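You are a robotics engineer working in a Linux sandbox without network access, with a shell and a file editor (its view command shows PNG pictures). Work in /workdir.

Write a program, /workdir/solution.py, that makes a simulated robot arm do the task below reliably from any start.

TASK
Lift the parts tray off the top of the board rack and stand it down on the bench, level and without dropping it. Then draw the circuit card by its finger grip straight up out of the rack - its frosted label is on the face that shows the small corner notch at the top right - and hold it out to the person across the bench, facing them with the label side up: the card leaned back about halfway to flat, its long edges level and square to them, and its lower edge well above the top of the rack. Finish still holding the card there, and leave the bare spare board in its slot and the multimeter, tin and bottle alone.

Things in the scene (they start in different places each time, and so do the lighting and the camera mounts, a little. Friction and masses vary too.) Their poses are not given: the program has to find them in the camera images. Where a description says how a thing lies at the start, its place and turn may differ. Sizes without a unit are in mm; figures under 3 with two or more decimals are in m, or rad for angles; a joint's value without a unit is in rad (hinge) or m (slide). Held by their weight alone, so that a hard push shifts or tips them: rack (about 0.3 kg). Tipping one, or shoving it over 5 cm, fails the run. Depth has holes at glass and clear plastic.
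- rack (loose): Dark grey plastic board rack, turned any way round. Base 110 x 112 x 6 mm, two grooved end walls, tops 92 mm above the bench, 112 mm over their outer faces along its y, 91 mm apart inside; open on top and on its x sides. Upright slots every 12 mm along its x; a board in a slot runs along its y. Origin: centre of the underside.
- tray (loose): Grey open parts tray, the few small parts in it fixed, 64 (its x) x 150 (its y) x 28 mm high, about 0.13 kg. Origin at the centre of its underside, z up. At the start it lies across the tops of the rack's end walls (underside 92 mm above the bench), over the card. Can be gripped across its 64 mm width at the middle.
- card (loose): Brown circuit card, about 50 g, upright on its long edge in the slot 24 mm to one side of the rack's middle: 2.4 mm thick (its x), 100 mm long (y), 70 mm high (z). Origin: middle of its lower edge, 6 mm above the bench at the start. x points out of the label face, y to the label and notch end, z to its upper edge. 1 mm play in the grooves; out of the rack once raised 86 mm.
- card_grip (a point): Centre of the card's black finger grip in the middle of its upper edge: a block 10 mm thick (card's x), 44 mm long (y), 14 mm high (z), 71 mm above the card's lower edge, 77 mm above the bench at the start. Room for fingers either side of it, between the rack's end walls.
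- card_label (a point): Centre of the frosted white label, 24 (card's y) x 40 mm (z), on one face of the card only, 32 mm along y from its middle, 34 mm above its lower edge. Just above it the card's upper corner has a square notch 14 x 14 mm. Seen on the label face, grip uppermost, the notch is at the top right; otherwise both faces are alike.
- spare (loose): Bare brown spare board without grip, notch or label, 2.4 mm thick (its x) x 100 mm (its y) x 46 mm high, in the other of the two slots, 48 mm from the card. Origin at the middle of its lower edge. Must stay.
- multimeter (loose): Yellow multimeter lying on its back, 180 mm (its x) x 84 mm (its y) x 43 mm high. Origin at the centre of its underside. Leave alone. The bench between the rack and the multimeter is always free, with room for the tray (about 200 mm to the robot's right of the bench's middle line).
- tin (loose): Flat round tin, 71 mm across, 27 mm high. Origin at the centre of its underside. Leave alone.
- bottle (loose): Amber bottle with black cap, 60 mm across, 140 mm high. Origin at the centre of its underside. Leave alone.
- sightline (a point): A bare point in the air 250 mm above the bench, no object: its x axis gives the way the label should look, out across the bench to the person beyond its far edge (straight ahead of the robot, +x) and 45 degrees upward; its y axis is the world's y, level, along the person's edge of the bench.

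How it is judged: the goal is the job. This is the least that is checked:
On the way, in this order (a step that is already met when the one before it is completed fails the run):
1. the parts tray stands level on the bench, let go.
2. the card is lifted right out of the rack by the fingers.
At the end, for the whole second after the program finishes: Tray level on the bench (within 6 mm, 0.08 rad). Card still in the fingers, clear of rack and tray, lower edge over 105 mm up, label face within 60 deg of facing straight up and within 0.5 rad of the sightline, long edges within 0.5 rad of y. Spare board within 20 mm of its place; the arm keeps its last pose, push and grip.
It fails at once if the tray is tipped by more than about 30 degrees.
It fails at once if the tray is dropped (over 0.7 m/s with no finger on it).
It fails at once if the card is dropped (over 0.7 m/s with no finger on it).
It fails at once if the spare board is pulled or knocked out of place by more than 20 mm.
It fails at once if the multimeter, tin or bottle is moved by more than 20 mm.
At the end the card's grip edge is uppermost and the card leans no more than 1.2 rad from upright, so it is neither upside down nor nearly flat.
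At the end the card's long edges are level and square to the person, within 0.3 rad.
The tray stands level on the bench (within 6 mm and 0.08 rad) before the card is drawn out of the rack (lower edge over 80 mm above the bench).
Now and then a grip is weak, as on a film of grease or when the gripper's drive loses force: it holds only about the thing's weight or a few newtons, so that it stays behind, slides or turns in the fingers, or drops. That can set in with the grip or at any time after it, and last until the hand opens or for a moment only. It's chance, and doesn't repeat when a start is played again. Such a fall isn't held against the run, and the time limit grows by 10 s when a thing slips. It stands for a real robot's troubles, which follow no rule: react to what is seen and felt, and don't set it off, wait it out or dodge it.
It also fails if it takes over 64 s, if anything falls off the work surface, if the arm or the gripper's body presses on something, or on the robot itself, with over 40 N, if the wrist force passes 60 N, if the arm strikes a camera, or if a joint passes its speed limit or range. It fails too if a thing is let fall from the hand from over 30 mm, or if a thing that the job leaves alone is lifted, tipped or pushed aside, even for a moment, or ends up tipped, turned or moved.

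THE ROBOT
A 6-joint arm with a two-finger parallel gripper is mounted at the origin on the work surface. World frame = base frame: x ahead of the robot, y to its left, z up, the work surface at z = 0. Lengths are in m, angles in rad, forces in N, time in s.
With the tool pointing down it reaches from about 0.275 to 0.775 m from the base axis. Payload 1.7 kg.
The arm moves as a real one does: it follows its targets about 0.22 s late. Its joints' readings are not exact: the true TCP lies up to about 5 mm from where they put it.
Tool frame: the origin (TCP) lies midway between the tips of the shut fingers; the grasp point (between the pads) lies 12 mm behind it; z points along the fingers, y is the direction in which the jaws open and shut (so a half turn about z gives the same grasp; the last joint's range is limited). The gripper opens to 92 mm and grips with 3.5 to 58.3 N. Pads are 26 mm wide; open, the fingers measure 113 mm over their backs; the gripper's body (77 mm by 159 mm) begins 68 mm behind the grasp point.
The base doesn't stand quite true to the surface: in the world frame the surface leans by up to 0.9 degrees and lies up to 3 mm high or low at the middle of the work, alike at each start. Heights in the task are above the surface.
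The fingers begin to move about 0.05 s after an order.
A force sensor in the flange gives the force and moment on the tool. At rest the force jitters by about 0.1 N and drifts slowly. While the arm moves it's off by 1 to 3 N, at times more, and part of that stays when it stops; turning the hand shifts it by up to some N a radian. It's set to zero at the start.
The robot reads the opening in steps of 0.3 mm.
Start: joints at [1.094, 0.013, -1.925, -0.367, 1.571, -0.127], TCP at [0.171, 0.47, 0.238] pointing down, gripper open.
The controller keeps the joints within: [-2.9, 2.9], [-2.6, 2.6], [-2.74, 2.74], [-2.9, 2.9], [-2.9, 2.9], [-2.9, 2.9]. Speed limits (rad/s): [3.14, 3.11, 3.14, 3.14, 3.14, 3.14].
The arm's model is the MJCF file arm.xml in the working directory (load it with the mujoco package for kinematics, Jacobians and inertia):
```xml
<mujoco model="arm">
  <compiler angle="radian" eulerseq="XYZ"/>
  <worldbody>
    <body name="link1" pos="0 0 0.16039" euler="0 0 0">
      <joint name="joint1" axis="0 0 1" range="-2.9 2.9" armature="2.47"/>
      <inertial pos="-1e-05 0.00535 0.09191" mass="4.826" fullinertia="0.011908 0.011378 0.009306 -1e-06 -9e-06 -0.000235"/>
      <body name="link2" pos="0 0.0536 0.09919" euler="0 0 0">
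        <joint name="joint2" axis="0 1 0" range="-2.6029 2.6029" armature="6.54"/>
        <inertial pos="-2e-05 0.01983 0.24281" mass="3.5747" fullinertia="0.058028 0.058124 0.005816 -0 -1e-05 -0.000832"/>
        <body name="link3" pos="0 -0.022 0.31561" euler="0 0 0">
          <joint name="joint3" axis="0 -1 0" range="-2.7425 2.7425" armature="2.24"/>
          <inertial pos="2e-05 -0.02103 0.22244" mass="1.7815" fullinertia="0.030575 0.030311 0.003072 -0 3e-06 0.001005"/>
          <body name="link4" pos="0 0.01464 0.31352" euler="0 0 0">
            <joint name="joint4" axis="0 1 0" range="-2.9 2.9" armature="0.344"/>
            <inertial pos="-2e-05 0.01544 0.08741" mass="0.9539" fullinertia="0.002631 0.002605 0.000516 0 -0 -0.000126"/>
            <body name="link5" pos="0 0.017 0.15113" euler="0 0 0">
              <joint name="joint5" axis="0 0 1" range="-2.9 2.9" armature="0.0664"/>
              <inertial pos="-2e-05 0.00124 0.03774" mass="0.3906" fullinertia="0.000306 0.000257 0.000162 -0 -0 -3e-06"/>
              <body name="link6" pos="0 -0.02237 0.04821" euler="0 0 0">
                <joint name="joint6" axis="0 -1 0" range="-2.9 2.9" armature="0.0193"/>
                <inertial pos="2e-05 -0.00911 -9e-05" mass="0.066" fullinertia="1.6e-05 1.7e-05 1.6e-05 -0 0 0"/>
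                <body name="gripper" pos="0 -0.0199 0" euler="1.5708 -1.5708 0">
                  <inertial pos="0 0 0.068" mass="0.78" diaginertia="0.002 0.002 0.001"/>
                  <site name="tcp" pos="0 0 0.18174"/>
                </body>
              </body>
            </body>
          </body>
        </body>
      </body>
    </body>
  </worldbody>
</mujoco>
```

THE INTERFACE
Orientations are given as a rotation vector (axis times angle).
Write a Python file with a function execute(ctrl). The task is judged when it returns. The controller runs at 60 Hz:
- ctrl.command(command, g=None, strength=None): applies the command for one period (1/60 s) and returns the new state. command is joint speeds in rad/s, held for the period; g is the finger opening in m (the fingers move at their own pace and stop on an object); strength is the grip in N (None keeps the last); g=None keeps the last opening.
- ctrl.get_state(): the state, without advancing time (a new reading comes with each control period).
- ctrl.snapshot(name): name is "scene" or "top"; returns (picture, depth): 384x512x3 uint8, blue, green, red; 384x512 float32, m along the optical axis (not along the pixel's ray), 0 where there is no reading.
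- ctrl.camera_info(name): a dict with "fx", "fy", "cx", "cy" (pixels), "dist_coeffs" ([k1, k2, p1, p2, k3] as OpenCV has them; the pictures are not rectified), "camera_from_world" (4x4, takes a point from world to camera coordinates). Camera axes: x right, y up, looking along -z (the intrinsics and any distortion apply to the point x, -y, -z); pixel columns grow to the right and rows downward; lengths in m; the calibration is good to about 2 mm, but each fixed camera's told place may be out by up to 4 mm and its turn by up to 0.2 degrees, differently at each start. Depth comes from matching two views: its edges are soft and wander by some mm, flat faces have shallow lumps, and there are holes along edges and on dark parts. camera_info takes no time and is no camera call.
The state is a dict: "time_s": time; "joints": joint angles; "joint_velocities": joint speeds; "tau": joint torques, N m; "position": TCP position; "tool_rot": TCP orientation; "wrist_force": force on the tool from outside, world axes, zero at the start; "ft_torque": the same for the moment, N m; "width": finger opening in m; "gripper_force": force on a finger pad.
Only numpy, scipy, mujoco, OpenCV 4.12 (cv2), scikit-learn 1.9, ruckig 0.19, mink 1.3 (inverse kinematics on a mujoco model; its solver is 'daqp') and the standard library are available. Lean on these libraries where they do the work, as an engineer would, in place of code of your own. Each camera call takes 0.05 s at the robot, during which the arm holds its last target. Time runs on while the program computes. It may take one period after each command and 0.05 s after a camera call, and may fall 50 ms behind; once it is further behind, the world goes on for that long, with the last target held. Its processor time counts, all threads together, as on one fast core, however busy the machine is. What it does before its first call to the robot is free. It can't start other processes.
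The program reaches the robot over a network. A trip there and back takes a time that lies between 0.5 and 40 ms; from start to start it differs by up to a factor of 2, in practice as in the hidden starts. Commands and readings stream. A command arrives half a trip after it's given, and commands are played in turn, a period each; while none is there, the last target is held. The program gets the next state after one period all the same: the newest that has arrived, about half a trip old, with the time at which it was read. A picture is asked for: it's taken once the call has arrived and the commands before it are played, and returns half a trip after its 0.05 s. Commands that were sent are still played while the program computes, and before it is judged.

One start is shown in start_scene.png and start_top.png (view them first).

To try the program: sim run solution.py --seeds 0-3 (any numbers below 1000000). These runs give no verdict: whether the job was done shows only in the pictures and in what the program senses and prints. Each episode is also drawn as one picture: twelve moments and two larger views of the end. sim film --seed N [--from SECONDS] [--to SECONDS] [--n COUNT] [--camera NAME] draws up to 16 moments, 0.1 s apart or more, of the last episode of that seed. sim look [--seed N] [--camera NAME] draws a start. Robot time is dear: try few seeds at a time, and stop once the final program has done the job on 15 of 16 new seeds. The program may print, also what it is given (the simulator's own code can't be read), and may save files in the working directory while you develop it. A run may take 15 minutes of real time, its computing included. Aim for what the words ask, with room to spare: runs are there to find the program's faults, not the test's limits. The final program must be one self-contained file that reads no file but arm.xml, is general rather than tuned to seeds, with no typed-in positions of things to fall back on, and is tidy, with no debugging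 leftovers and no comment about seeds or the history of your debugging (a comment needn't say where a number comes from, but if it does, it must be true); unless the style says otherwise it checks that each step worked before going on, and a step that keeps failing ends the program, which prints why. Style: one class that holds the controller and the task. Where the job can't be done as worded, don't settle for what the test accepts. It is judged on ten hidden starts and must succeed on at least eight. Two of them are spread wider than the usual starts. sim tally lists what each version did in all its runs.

View /workdir/start_scene.png

View /workdir/start_top.png

```bash
cd /workdir; ls -la; sim --help; cat arm.xml | head -5; nproc
```

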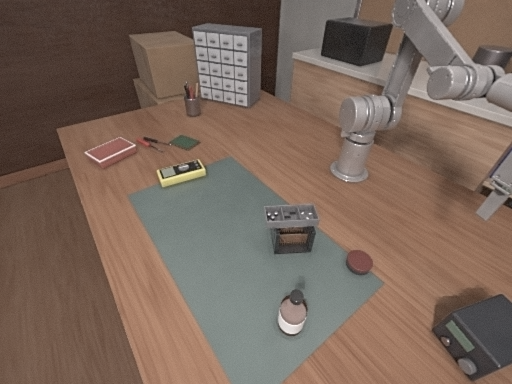

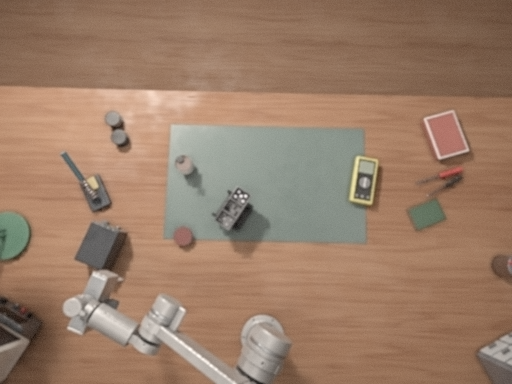

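```text
total 548
drwxr-xr-x  3 agent agent   4096 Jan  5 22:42 .
drwxr-xr-x 23 root  root    4096 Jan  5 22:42 ..
-rw-r--r--  1 agent agent   2080 Jan  1  1970 arm.xml
drwxr-xr-x  2 agent agent   4096 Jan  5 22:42 pics
-rw-r--r--  1 agent agent 278750 Jan  1  1970 start_scene.png
-rw-r--r--  1 agent agent 260138 Jan  1  1970 start_top.png
usage: sim [-h] {run,look,film,tally} ...

positional arguments:
  {run,look,film,tally}

options:
  -h, --help            show this help message and exit
<mujoco model="arm">
  <compiler angle="radian" eulerseq="XYZ"/>
  <worldbody>
    <body name="link1" pos="0 0 0.16039" euler="0 0 0">
      <joint name="joint1" axis="0 0 1" range="-2.9 2.9" armature="2.47"/>
4
```

```bash
cd /workdir; for c in run look film tally; do sim $c --help; done; ls pics
mkdir -p data
cat > grab.py <<'E'
import numpy as np, pickle, time
def execute(ctrl):
    d={}
    for n in ("scene","top"):
        d[n]=[ctrl.snapshot(n) for _ in range(4)]
        d[n+"_info"]=ctrl.camera_info(n)
    d["state"]=ctrl.get_state()
    print(d["state"],d["scene_info"],d["top_info"])
    fn="data/start_%d.pkl"%(time.time()*1000%1e9)
    print(fn)
    pickle.dump(d,open(fn,"wb"))
E
sim run grab.py --seeds 0-5
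```

```text
usage: sim run [-h] [--seeds SEEDS] [--film] program

positional arguments:
  program

options:
  -h, --help     show this help message and exit
  --seeds SEEDS
  --film
usage: sim look [-h] [--seed SEED] [--camera CAMERA]

options:
  -h, --help       show this help message and exit
  --seed SEED
  --camera CAMERA
usage: sim film [-h] [--seed SEED] [--from START] [--to STOP] [--n N]
                [--camera CAMERA]

options:
  -h, --help       show this help message and exit
  --seed SEED
  --from START
  --to STOP
  --n N
  --camera CAMERA
usage: sim tally [-h] [program]

positional arguments:
  program

options:
  -h, --help  show this help message and exit
seed 0: ran (1.74 s)
  peaks (forces smoothed over 0.04 s; joint_speed as a share of its limit): {'wrist_N': 0.01, 'joint_speed': 0.0}
  printed:
    {'time_s': 0.4417, 'joints': array([ 1.09422181,  0.01328304, -1.92604888, -0.36715254,  1.57077612,
           -0.12681777]), 'joint_velocities': array([-0.00032078,  0.00091119, -0.00054491, -0.00148516, -0.00099188,
            0.00038917]), 'tau': array([ 8.99539920e-02, -1.90358517e+01,  1.31055238e+01, -3.17120935e+00,
            7.80083016e-03, -4.58559182e-04]), 'position': array([0.17120315, 0.46946553, 0.23793118]), 'tool_rot': array([ 2.57352221e+00,  1.80067511e+00, -1.90809845e-03]), 'wrist_force': array([-0.43134199,  0.01306457,  0.05641114]), 'ft_torque': array([-0.00088691,  0.01638233,  0.01522457]), 'gripper_force': 0.0, 'width': 0.09204} {'fx': 254.7926057511187, 'fy': 254.7926057511187, 'cx': 254.39378947708911, 'cy': 191.62249374890007, 'dist_coeffs': array([-0.00173708,  0.        ,  0.        ,  0.        ,  0.        ]), 'camera_from_world': array([[-0.84645405,  0.53245803, -0.00199486,  0.43953781],
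           [-0.35727381, -0.56517601,  0.74359364,  0.0823585 ],
           [ 0.39480496,  0.63013056,  0.66862883, -1.07366066],
           [ 0.        ,  0.        ,  0.        ,  1.        ]])} {'fx': 382.0639009915544, 'fy': 382.0639009915544, 'cx': 263.15296454143316, 'cy': 188.75875001835277, 'dist_coeffs': array([0.01582738, 0.        , 0.        , 0.        , 0.        ]), 'camera_from_world': array([[-5.90273344e-03, -9.99939904e-01,  9.23833208e-03,
             6.89889032e-04],
           [ 9.82096121e-01, -4.05737763e-03,  1.88336791e-01,
            -5.60767327e-01],
           [-1.88287989e-01,  1.01846320e-02,  9.82061050e-01,
            -1.38600223e+00],
           [ 0.00000000e+00,  0.00000000e+00,  0.00000000e+00,
             1.00000000e+00]])}
    data/start_214231836.pkl
seed 1: ran (1.75 s)
  peaks (forces smoothed over 0.04 s; joint_speed as a share of its limit): {'wrist_N': 0.01, 'joint_speed': 0.0}
  printed:
    {'time_s': 0.45, 'joints': array([ 1.0941703 ,  0.01328046, -1.92603583, -0.36715751,  1.57078815,
           -0.12677687]), 'joint_velocities': array([ 9.39160638e-04,  1.04291140e-03,  3.20642040e-03,  5.20019177e-04,
            3.36706756e-05, -2.53187328e-04]), 'tau': array([ 9.66037140e-02, -1.90617513e+01,  1.31212605e+01, -3.17234703e+00,
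            1.16799590e-02,  3.03969889e-04]), 'position': array([0.17122749, 0.4694629 , 0.23793986]), 'tool_rot': array([ 2.57362201e+00,  1.80056780e+00, -1.88826747e-03]), 'wrist_force': array([-0.01187689, -0.03642179,  0.39870917]), 'ft_torque': array([ 0.00597629, -0.00230072,  0.00748985]), 'gripper_force': 0.0, 'width': 0.09204} {'fx': 254.7926057511187, 'fy': 254.7926057511187, 'cx': 254.39378947708911, 'cy': 191.62249374890007, 'dist_coeffs': array([-0.00173708,  0.        ,  0.        ,  0.        ,  0.        ]), 'camera_from_world': array([[-0.8260502 ,  0.5635857 , -0.00349734,  0.4226488 ],
           [-0.37451156, -0.54426501,  0.75067748,  0.09759582],
           [ 0.42116761,  0.62140708,  0.66065958, -1.04899431],
           [ 0.        ,  0.        ,  0.        ,  1.        ]])} {'fx': 382.0639009915544, 'fy': 382.0639009915544, 'cx': 263.15296454143316, 'cy': 188.75875001835277, 'dist_coeffs': array([0.01582738, 0.        , 0.        , 0.        , 0.        ]), 'camera_from_world': array([[-0.01989858, -0.99979427,  0.00393207,  0.02213102],
           [ 0.98059319, -0.01874891,  0.19515502, -0.55949051],
           [-0.19504115,  0.00773907,  0.98076453, -1.40720149],
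           [ 0.        ,  0.        ,  0.        ,  1.        ]])}
    data/start_214231832.pkl
seed 2: ran (1.75 s)
  peaks (forces smoothed over 0.04 s; joint_speed as a share of its limit): {'wrist_N': 0.01, 'joint_speed': 0.0}
  printed:
    {'time_s': 0.45, 'joints': array([ 1.09421721,  0.01328878, -1.9260259 , -0.36720552,  1.57078116,
           -0.12676716]), 'joint_velocities': array([-0.00063285, -0.00112785, -0.00146764, -0.00130051, -0.00045665,
            0.00201364]), 'tau': array([ 9.27787565e-02, -1.90617692e+01,  1.31152120e+01, -3.17021261e+00,
            1.08169171e-02,  2.02756802e-03]), 'position': array([0.17121326, 0.4694826 , 0.23795017]), 'tool_rot': array([ 2.57360237e+00,  1.80062536e+00, -1.81414790e-03]), 'wrist_force': array([ 0.07737206,  0.17628129, -0.09368658]), 'ft_torque': array([-0.00624548,  0.00824427,  0.0040524 ]), 'gripper_force': 0.0, 'width': 0.09204} {'fx': 254.7926057511187, 'fy': 254.7926057511187, 'cx': 254.39378947708911, 'cy': 191.62249374890007, 'dist_coeffs': array([-0.00173708,  0.        ,  0.        ,  0.        ,  0.        ]), 'camera_from_world': array([[-0.83919393,  0.5430314 , -0.02950316,  0.46048284],
           [-0.37157396, -0.53292293,  0.76021441,  0.08652371],
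           [ 0.39709738,  0.64892993,  0.64900202, -1.07477367],
           [ 0.        ,  0.        ,  0.        ,  1.        ]])} {'fx': 382.0639009915544, 'fy': 382.0639009915544, 'cx': 263.15296454143316, 'cy': 188.75875001835277, 'dist_coeffs': array([0.01582738, 0.        , 0.        , 0.        , 0.        ]), 'camera_from_world': array([[ 0.01455354, -0.99935734,  0.03275831, -0.01258283],
           [ 0.9814884 ,  0.02053508,  0.19041751, -0.56398374],
           [-0.19096783,  0.02938066,  0.98115649, -1.41100177],
           [ 0.        ,  0.        ,  0.        ,  1.        ]])}
    data/start_214231792.pkl
seed 3: ran (1.75 s)
  peaks (forces smoothed over 0.04 s; joint_speed as a share of its limit): {'wrist_N': 0.01, 'joint_speed': 0.0}
  printed:
    {'time_s': 0.45, 'joints': array([ 1.09420997,  0.0133329 , -1.92597299, -0.36723031,  1.57079214,
           -0.12678041]), 'joint_velocities': array([-0.00046321, -0.00042615,  0.00351825, -0.00083382,  0.0016773 ,
           -0.00082261]), 'tau': array([ 8.61300142e-02, -1.90583613e+01,  1.31213484e+01, -3.16492227e+00,
            2.04538704e-02, -1.04752258e-02]), 'position': array([0.17122476, 0.46950243, 0.23795924]), 'tool_rot': array([ 2.57361775e+00,  1.80064763e+00, -1.77551402e-03]), 'wrist_force': array([-0.20879497,  0.04810891, -0.16671976]), 'ft_torque': array([-0.00471323,  0.01791011,  0.00964538]), 'gripper_force': 0.0, 'width': 0.09204} {'fx': 254.7926057511187, 'fy': 254.7926057511187, 'cx': 254.39378947708911, 'cy': 191.62249374890007, 'dist_coeffs': array([-0.00173708,  0.        ,  0.        ,  0.        ,  0.        ]), 'camera_from_world': array([[-0.83602977,  0.54848442, -0.01480054,  0.45316043],
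           [-0.37170938, -0.54632586,  0.75057324,  0.08932734],
           [ 0.40359181,  0.63300308,  0.66062149, -1.0700947 ],
           [ 0.        ,  0.        ,  0.        ,  1.        ]])} {'fx': 382.0639009915544, 'fy': 382.0639009915544, 'cx': 263.15296454143316, 'cy': 188.75875001835277, 'dist_coeffs': array([0.01582738, 0.        , 0.        , 0.        , 0.        ]), 'camera_from_world': array([[ 0.0230703 , -0.99973124,  0.00228198,  0.01327243],
           [ 0.98592779,  0.02312968,  0.16556391, -0.54119532],
           [-0.16557219, -0.00156974,  0.98619642, -1.42383736],
           [ 0.        ,  0.        ,  0.        ,  1.        ]])}
    data/start_214231844.pkl
seed 4: ran (1.74 s)
  peaks (forces smoothed over 0.04 s; joint_speed as a share of its limit): {'wrist_N': 0.01, 'joint_speed': 0.0}
  printed:
    {'time_s': 0.4417, 'joints': array([ 1.09418961,  0.01331109, -1.92600507, -0.36713701,  1.57079494,
           -0.12681548]), 'joint_velocities': array([-0.00127977, -0.00011005,  0.00018286, -0.00070378,  0.00070767,
            0.00303025]), 'tau': array([  0.10118799, -19.03133069,  13.10194167,  -3.18033132,
             0.01976244,   0.01911115]), 'position': array([0.17121942, 0.46947144, 0.23793572]), 'tool_rot': array([ 2.57356704e+00,  1.80064032e+00, -1.92154334e-03]), 'wrist_force': array([-0.14352897, -0.06628292,  0.12400872]), 'ft_torque': array([0.00790961, 0.01290805, 0.01147733]), 'gripper_force': 0.0, 'width': 0.09204} {'fx': 254.7926057511187, 'fy': 254.7926057511187, 'cx': 254.39378947708911, 'cy': 191.62249374890007, 'dist_coeffs': array([-0.00173708,  0.        ,  0.        ,  0.        ,  0.        ]), 'camera_from_world': array([[-0.81845619,  0.5743666 , -0.01524714,  0.40967298],
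           [-0.3796545 , -0.52069773,  0.76468055,  0.08895015],
           [ 0.43126782,  0.63164617,  0.64422914, -1.09599616],
           [ 0.        ,  0.        ,  0.        ,  1.        ]])} {'fx': 382.0639009915544, 'fy': 382.0639009915544, 'cx': 263.15296454143316, 'cy': 188.75875001835277, 'dist_coeffs': array([0.01582738, 0.        , 0.        , 0.        , 0.        ]), 'camera_from_world': array([[ 0.01315442, -0.9999095 , -0.00282105,  0.01034086],
           [ 0.9804751 ,  0.01234506,  0.19625539, -0.5631074 ],
           [-0.1962028 , -0.00534759,  0.98054876, -1.41049537],
           [ 0.        ,  0.        ,  0.        ,  1.        ]])}
    data/start_214235056.pkl
seed 5: ran (1.77 s)
  peaks (forces smoothed over 0.04 s; joint_speed as a share of its limit): {'wrist_N': 0.01, 'joint_speed': 0.0}
  printed:
    {'time_s': 0.4667, 'joints': array([ 1.09419893,  0.01335307, -1.9260217 , -0.36723687,  1.57075815,
           -0.1268304 ]), 'joint_velocities': array([ 0.00137979, -0.00157046, -0.00044532, -0.00029372, -0.0004154 ,
           -0.00194523]), 'tau': array([ 9.50532235e-02, -1.91305087e+01,  1.31249389e+01, -3.17845462e+00,
            1.83103438e-02,  5.65048837e-03]), 'position': array([0.17122965, 0.46948337, 0.23792661]), 'tool_rot': array([ 2.57353425e+00,  1.80066391e+00, -1.83732251e-03]), 'wrist_force': array([-0.23355174, -0.15470197,  0.04242028]), 'ft_torque': array([-0.01326953, -0.00628774, -0.00229893]), 'gripper_force': 0.0, 'width': 0.09204} {'fx': 254.7926057511187, 'fy': 254.7926057511187, 'cx': 254.39378947708911, 'cy': 191.62249374890007, 'dist_coeffs': array([-0.00173708,  0.        ,  0.        ,  0.        ,  0.        ]), 'camera_from_world': array([[-0.86198737,  0.50682967,  0.01007228,  0.46866614],
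           [-0.32627676, -0.56990065,  0.75415962,  0.05610312],
           [ 0.38797067,  0.64678972,  0.6566139 , -1.05296158],
           [ 0.        ,  0.        ,  0.        ,  1.        ]])} {'fx': 382.0639009915544, 'fy': 382.0639009915544, 'cx': 263.15296454143316, 'cy': 188.75875001835277, 'dist_coeffs': array([0.01582738, 0.        , 0.        , 0.        , 0.        ]), 'camera_from_world': array([[-0.01478919, -0.99965625,  0.02164868,  0.00708435],
           [ 0.98274259, -0.01053955,  0.18467787, -0.55173115],
           [-0.18438622,  0.02400631,  0.98256064, -1.4032637 ],
           [ 0.        ,  0.        ,  0.        ,  1.        ]])}
    data/start_214235003.pkl
6 run
```

```bash
cd /workdir; cd data; i=0; for f in 214231836 214231832 214231792 214231844 214235056 214235003; do mv start_$f.pkl s$i.pkl; i=$((i+1)); done; cd ..; ls pics
cat > util.py <<'E'
import numpy as np, cv2, pickle
def cloud(depth,info):
    K=np.array([[info['fx'],0,info['cx']],[0,info['fy'],info['cy']],[0,0,1]])
    u,v=np.meshgrid(np.arange(512),np.arange(384))
    n=cv2.undistortPoints(np.stack([u,v],-1).reshape(-1,1,2).astype(float),K,info['dist_coeffs']).reshape(384,512,2)
    pc=np.stack([n[...,0]*depth,-n[...,1]*depth,-depth],-1)
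    T=np.linalg.inv(info['camera_from_world'])
    P=pc@T[:3,:3].T+T[:3,3]; P[depth<=0]=np.nan
    return P
def proj(P,info):
    P=np.atleast_2d(P);T=info['camera_from_world'];p=P@T[:3,:3].T+T[:3,3]
    x=p[:,0]/-p[:,2];y=p[:,1]/p[:,2];k=1+info['dist_coeffs'][0]*(x*x+y*y)
    return np.stack([info['fx']*x*k+info['cx'],info['fy']*y*k+info['cy']],-1)
def zcol(z,lo=-0.01,hi=0.15):
    c=cv2.applyColorMap(np.clip((np.nan_to_num(z)-lo)/(hi-lo)*255,0,255).astype(np.uint8),cv2.COLORMAP_TURBO);c[np.isnan(z)]=0;return c
def crop(im,c,r,s):
    u,v=int(c[0]),int(c[1]);im=cv2.copyMakeBorder(im,r,r,r,r,cv2.BORDER_CONSTANT);return cv2.resize(im[v:v+2*r,u:u+2*r],(s,s),interpolation=cv2.INTER_NEAREST)
E
cat > v.py <<'E'
from util import *
rows=[];rows2=[]
for i in range(6):
    d=pickle.load(open(f'data/s{i}.pkl','rb'))
    P={n:cloud(d[n][0][1],d[n+'_info']) for n in('scene','top')}
    if i==0:
        for n in P: print(np.linalg.inv(d[n+'_info']['camera_from_world'])[:3,3], np.median(np.std([x[1] for x in d[n]],0)), np.median(np.std([x[0] for x in d[n]],0)))
    Q=P['top'];m=(Q[...,2]>.09)&(Q[...,2]<.125)&(Q[...,0]>.3)&(abs(Q[...,1])<.2)
    c=np.median(Q[m],0);print(c);c[2]=.07
    rows.append(np.hstack([crop(im,proj(c,d[n+'_info'])[0],40,320) for n in P for im in (d[n][0][0],zcol(P[n][...,2]))]))
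    rows2.append(np.hstack([d['top'][0][0],zcol(Q[...,2]),zcol(Q[...,2],-.015,.015),zcol(P['scene'][...,2],-.015,.015)]))
cv2.imwrite('a.png',np.vstack(rows));cv2.imwrite('b.png',np.vstack(rows2[:5]))
E
python3 v.py
```

View /workdir/a.png

View /workdir/b.png

```text
[0.82535966 0.48905801 0.65751603] 0.0018474115 1.8027756377319946
[0.28976392 0.01253053 1.46674555] 0.003053642 1.5
[0.6085682  0.05000518 0.10069328]
[0.59219596 0.16781907 0.0972362 ]
[0.59586983 0.0859869  0.10081951]
[0.54752999 0.0957755  0.10573908]
[0.60302197 0.01876706 0.09492117]
[0.55317105 0.07122127 0.10285581]
```

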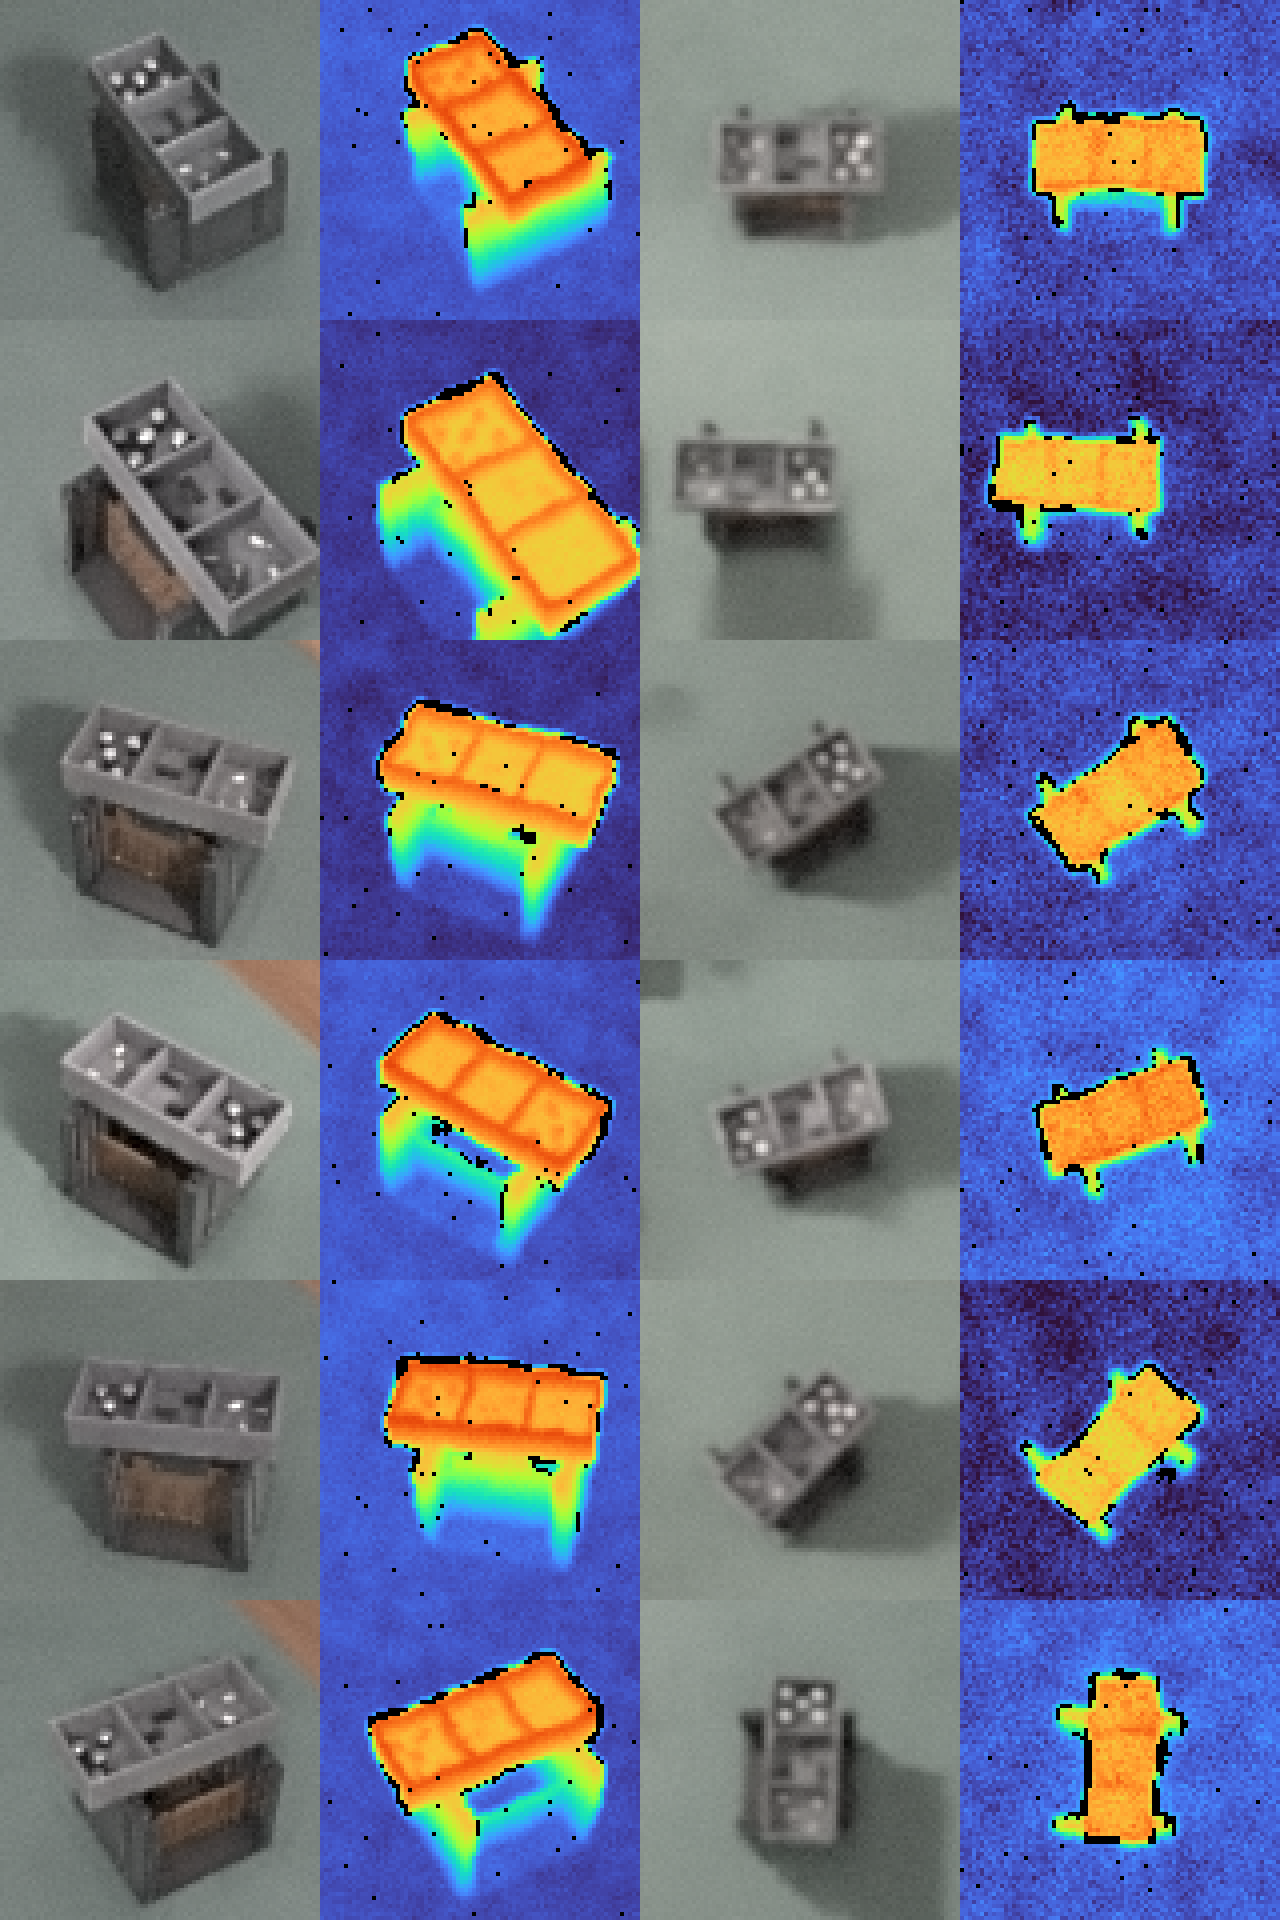

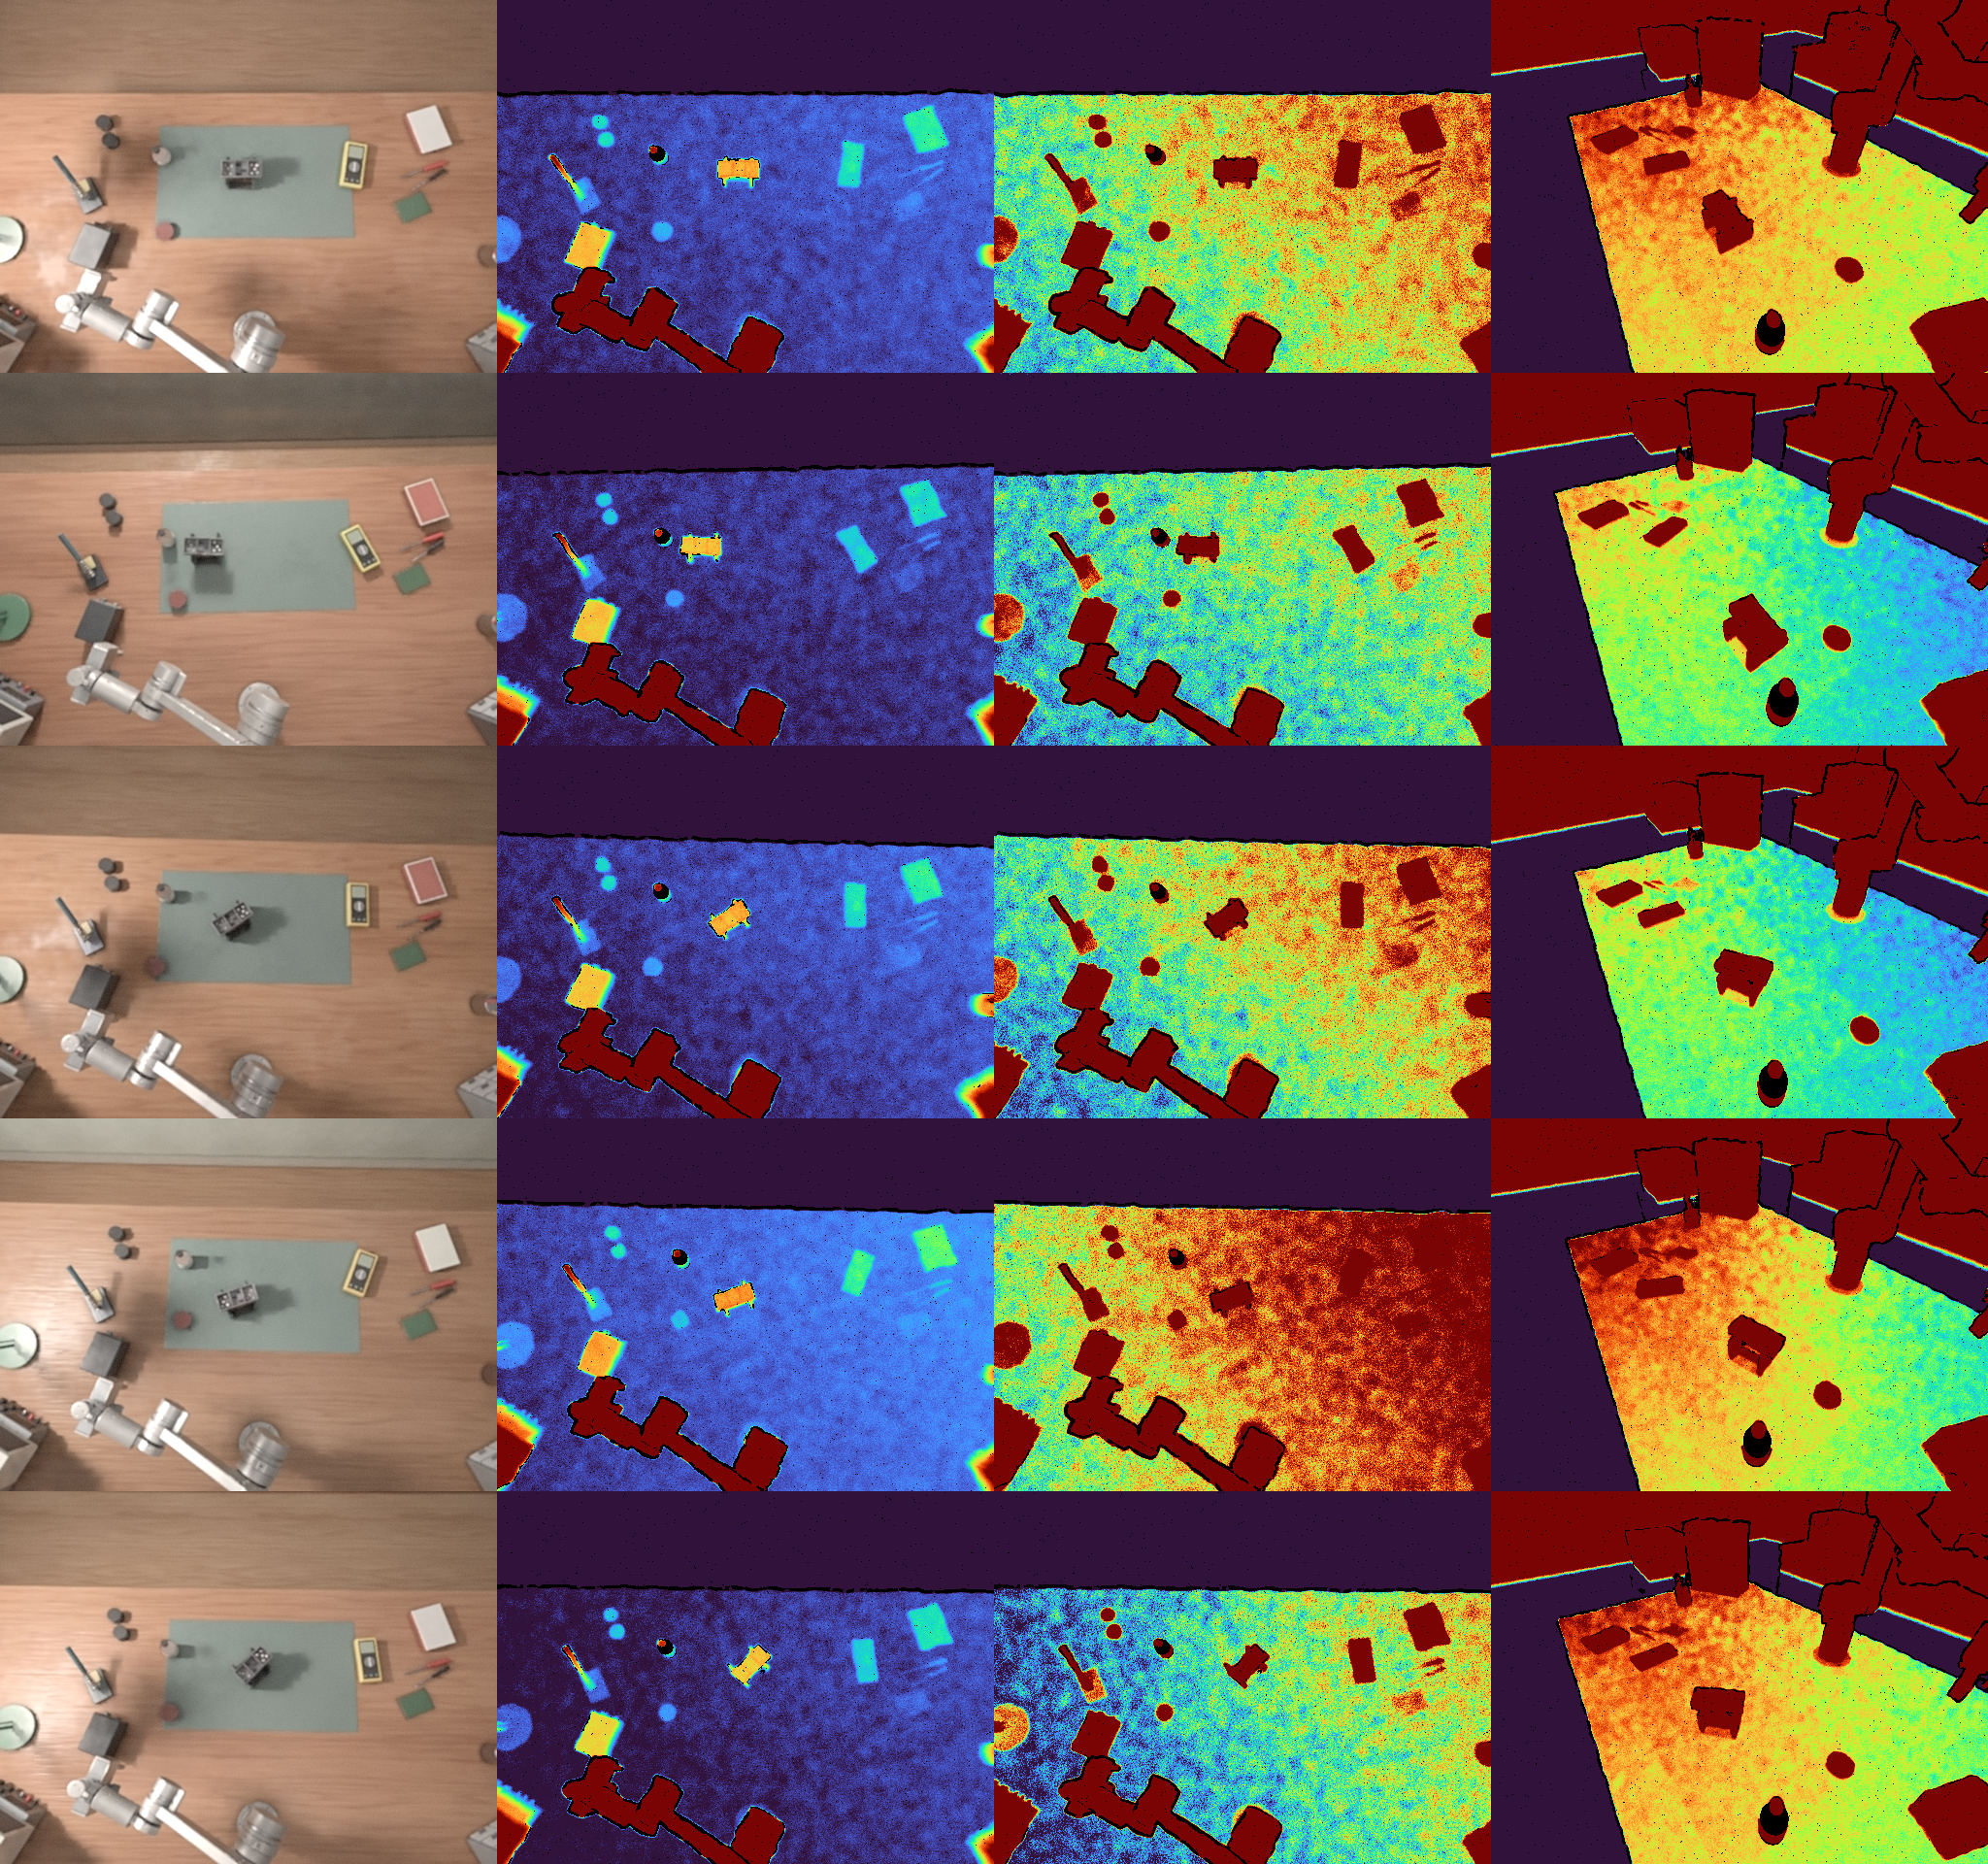

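```bash
cd /workdir; cat > pl.py <<'E'
from util import *
for i in range(6):
    d=pickle.load(open(f'data/s{i}.pkl','rb'))
    for n in('scene','top'):
        P=cloud(d[n][0][1],d[n+'_info']).reshape(-1,3)
        P=P[(P[:,0]>.25)&(P[:,0]<.8)&(abs(P[:,1])<.45)&(abs(P[:,2])<.03)]
        A=np.c_[P[:,0]-.55,P[:,1],np.ones(len(P))];m=np.ones(len(P),bool)
        for t in(.015,.008,.006,.006):
            c=np.linalg.lstsq(A[m],P[m,2],rcond=None)[0];r=P[:,2]-A@c;m=abs(r)<t
        D=np.array([x[1] for x in d[n]]);h=(D==0)[:,120:300,150:400]
        print(i,n,np.round(c*1000,1),round(r[m].std()*1000,2),h.any(0).sum(),h.all(0).sum())
E
python3 pl.py; python3 -c "
import mink,inspect,ruckig
print(inspect.signature(mink.solve_ik),inspect.signature(mink.FrameTask))"; sim look --seed 3; ls pics
```

```text
0 scene [ 3.6 -6.6  5.5] 1.57 1245 120
0 top [ 8.  -6.5  3.2] 2.92 1212 215
1 scene [ 7.8 -6.6 -1.3] 1.57 1387 109
1 top [ 5.4 -4.1 -2. ] 2.93 1218 200
2 scene [ 7.6 -5.1 -2. ] 1.64 1286 113
2 top [10.8 -7.9  2.3] 2.93 1269 234
3 scene [ 8.  -9.8  5. ] 1.59 1364 108
3 top [  6.8 -10.3  10. ] 2.96 1237 243
4 scene [ 5.5 -7.8  5.6] 1.59 1402 154
4 top [ 6.6 -9.2 -3.1] 2.95 1243 224
5 scene [ 5.1 -9.7  3.4] 1.56 1344 103
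5 top [ 7.8 -8.7  8.4] 2.92 1318 223
(configuration: mink.configuration.Configuration, tasks: Sequence[mink.tasks.task.BaseTask], dt: float, solver: str, damping: float = 1e-12, safety_break: bool = False, limits: Optional[Sequence[mink.limits.limit.Limit]] = None, constraints: Optional[Sequence[mink.tasks.task.Task]] = None, **kwargs) -> numpy.ndarray (frame_name: 'str | int', frame_type: 'str', position_cost: 'npt.ArrayLike', orientation_cost: 'npt.ArrayLike', gain: 'float' = 1.0, lm_damping: 'float' = 0.0)
picture: /workdir/pics/look_1.png
look_1.png
```

View /workdir/pics/look_1.png

```bash
cd /workdir; ls . data pics; sim tally
```

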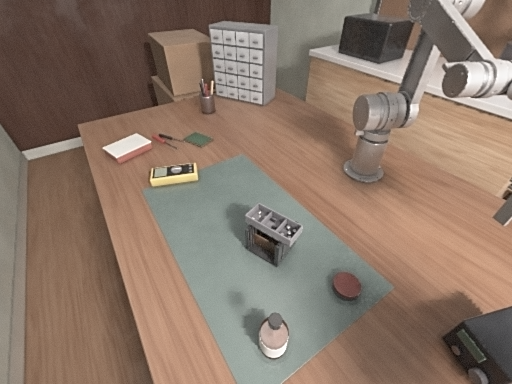

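```text
.:
a.png
arm.xml
b.png
data
grab.py
pics
pl.py
start_scene.png
start_top.png
util.py
v.py

data:
s0.pkl
s1.pkl
s2.pkl
s3.pkl
s4.pkl
s5.pkl

pics:
look_1.png
version 1, grab.py: 6 runs, on seeds 0-5; peak wrist force 0 N, highest fall 0 mm, largest shift of a thing to be left alone 0 mm
The program as it stands hasn't run.
```

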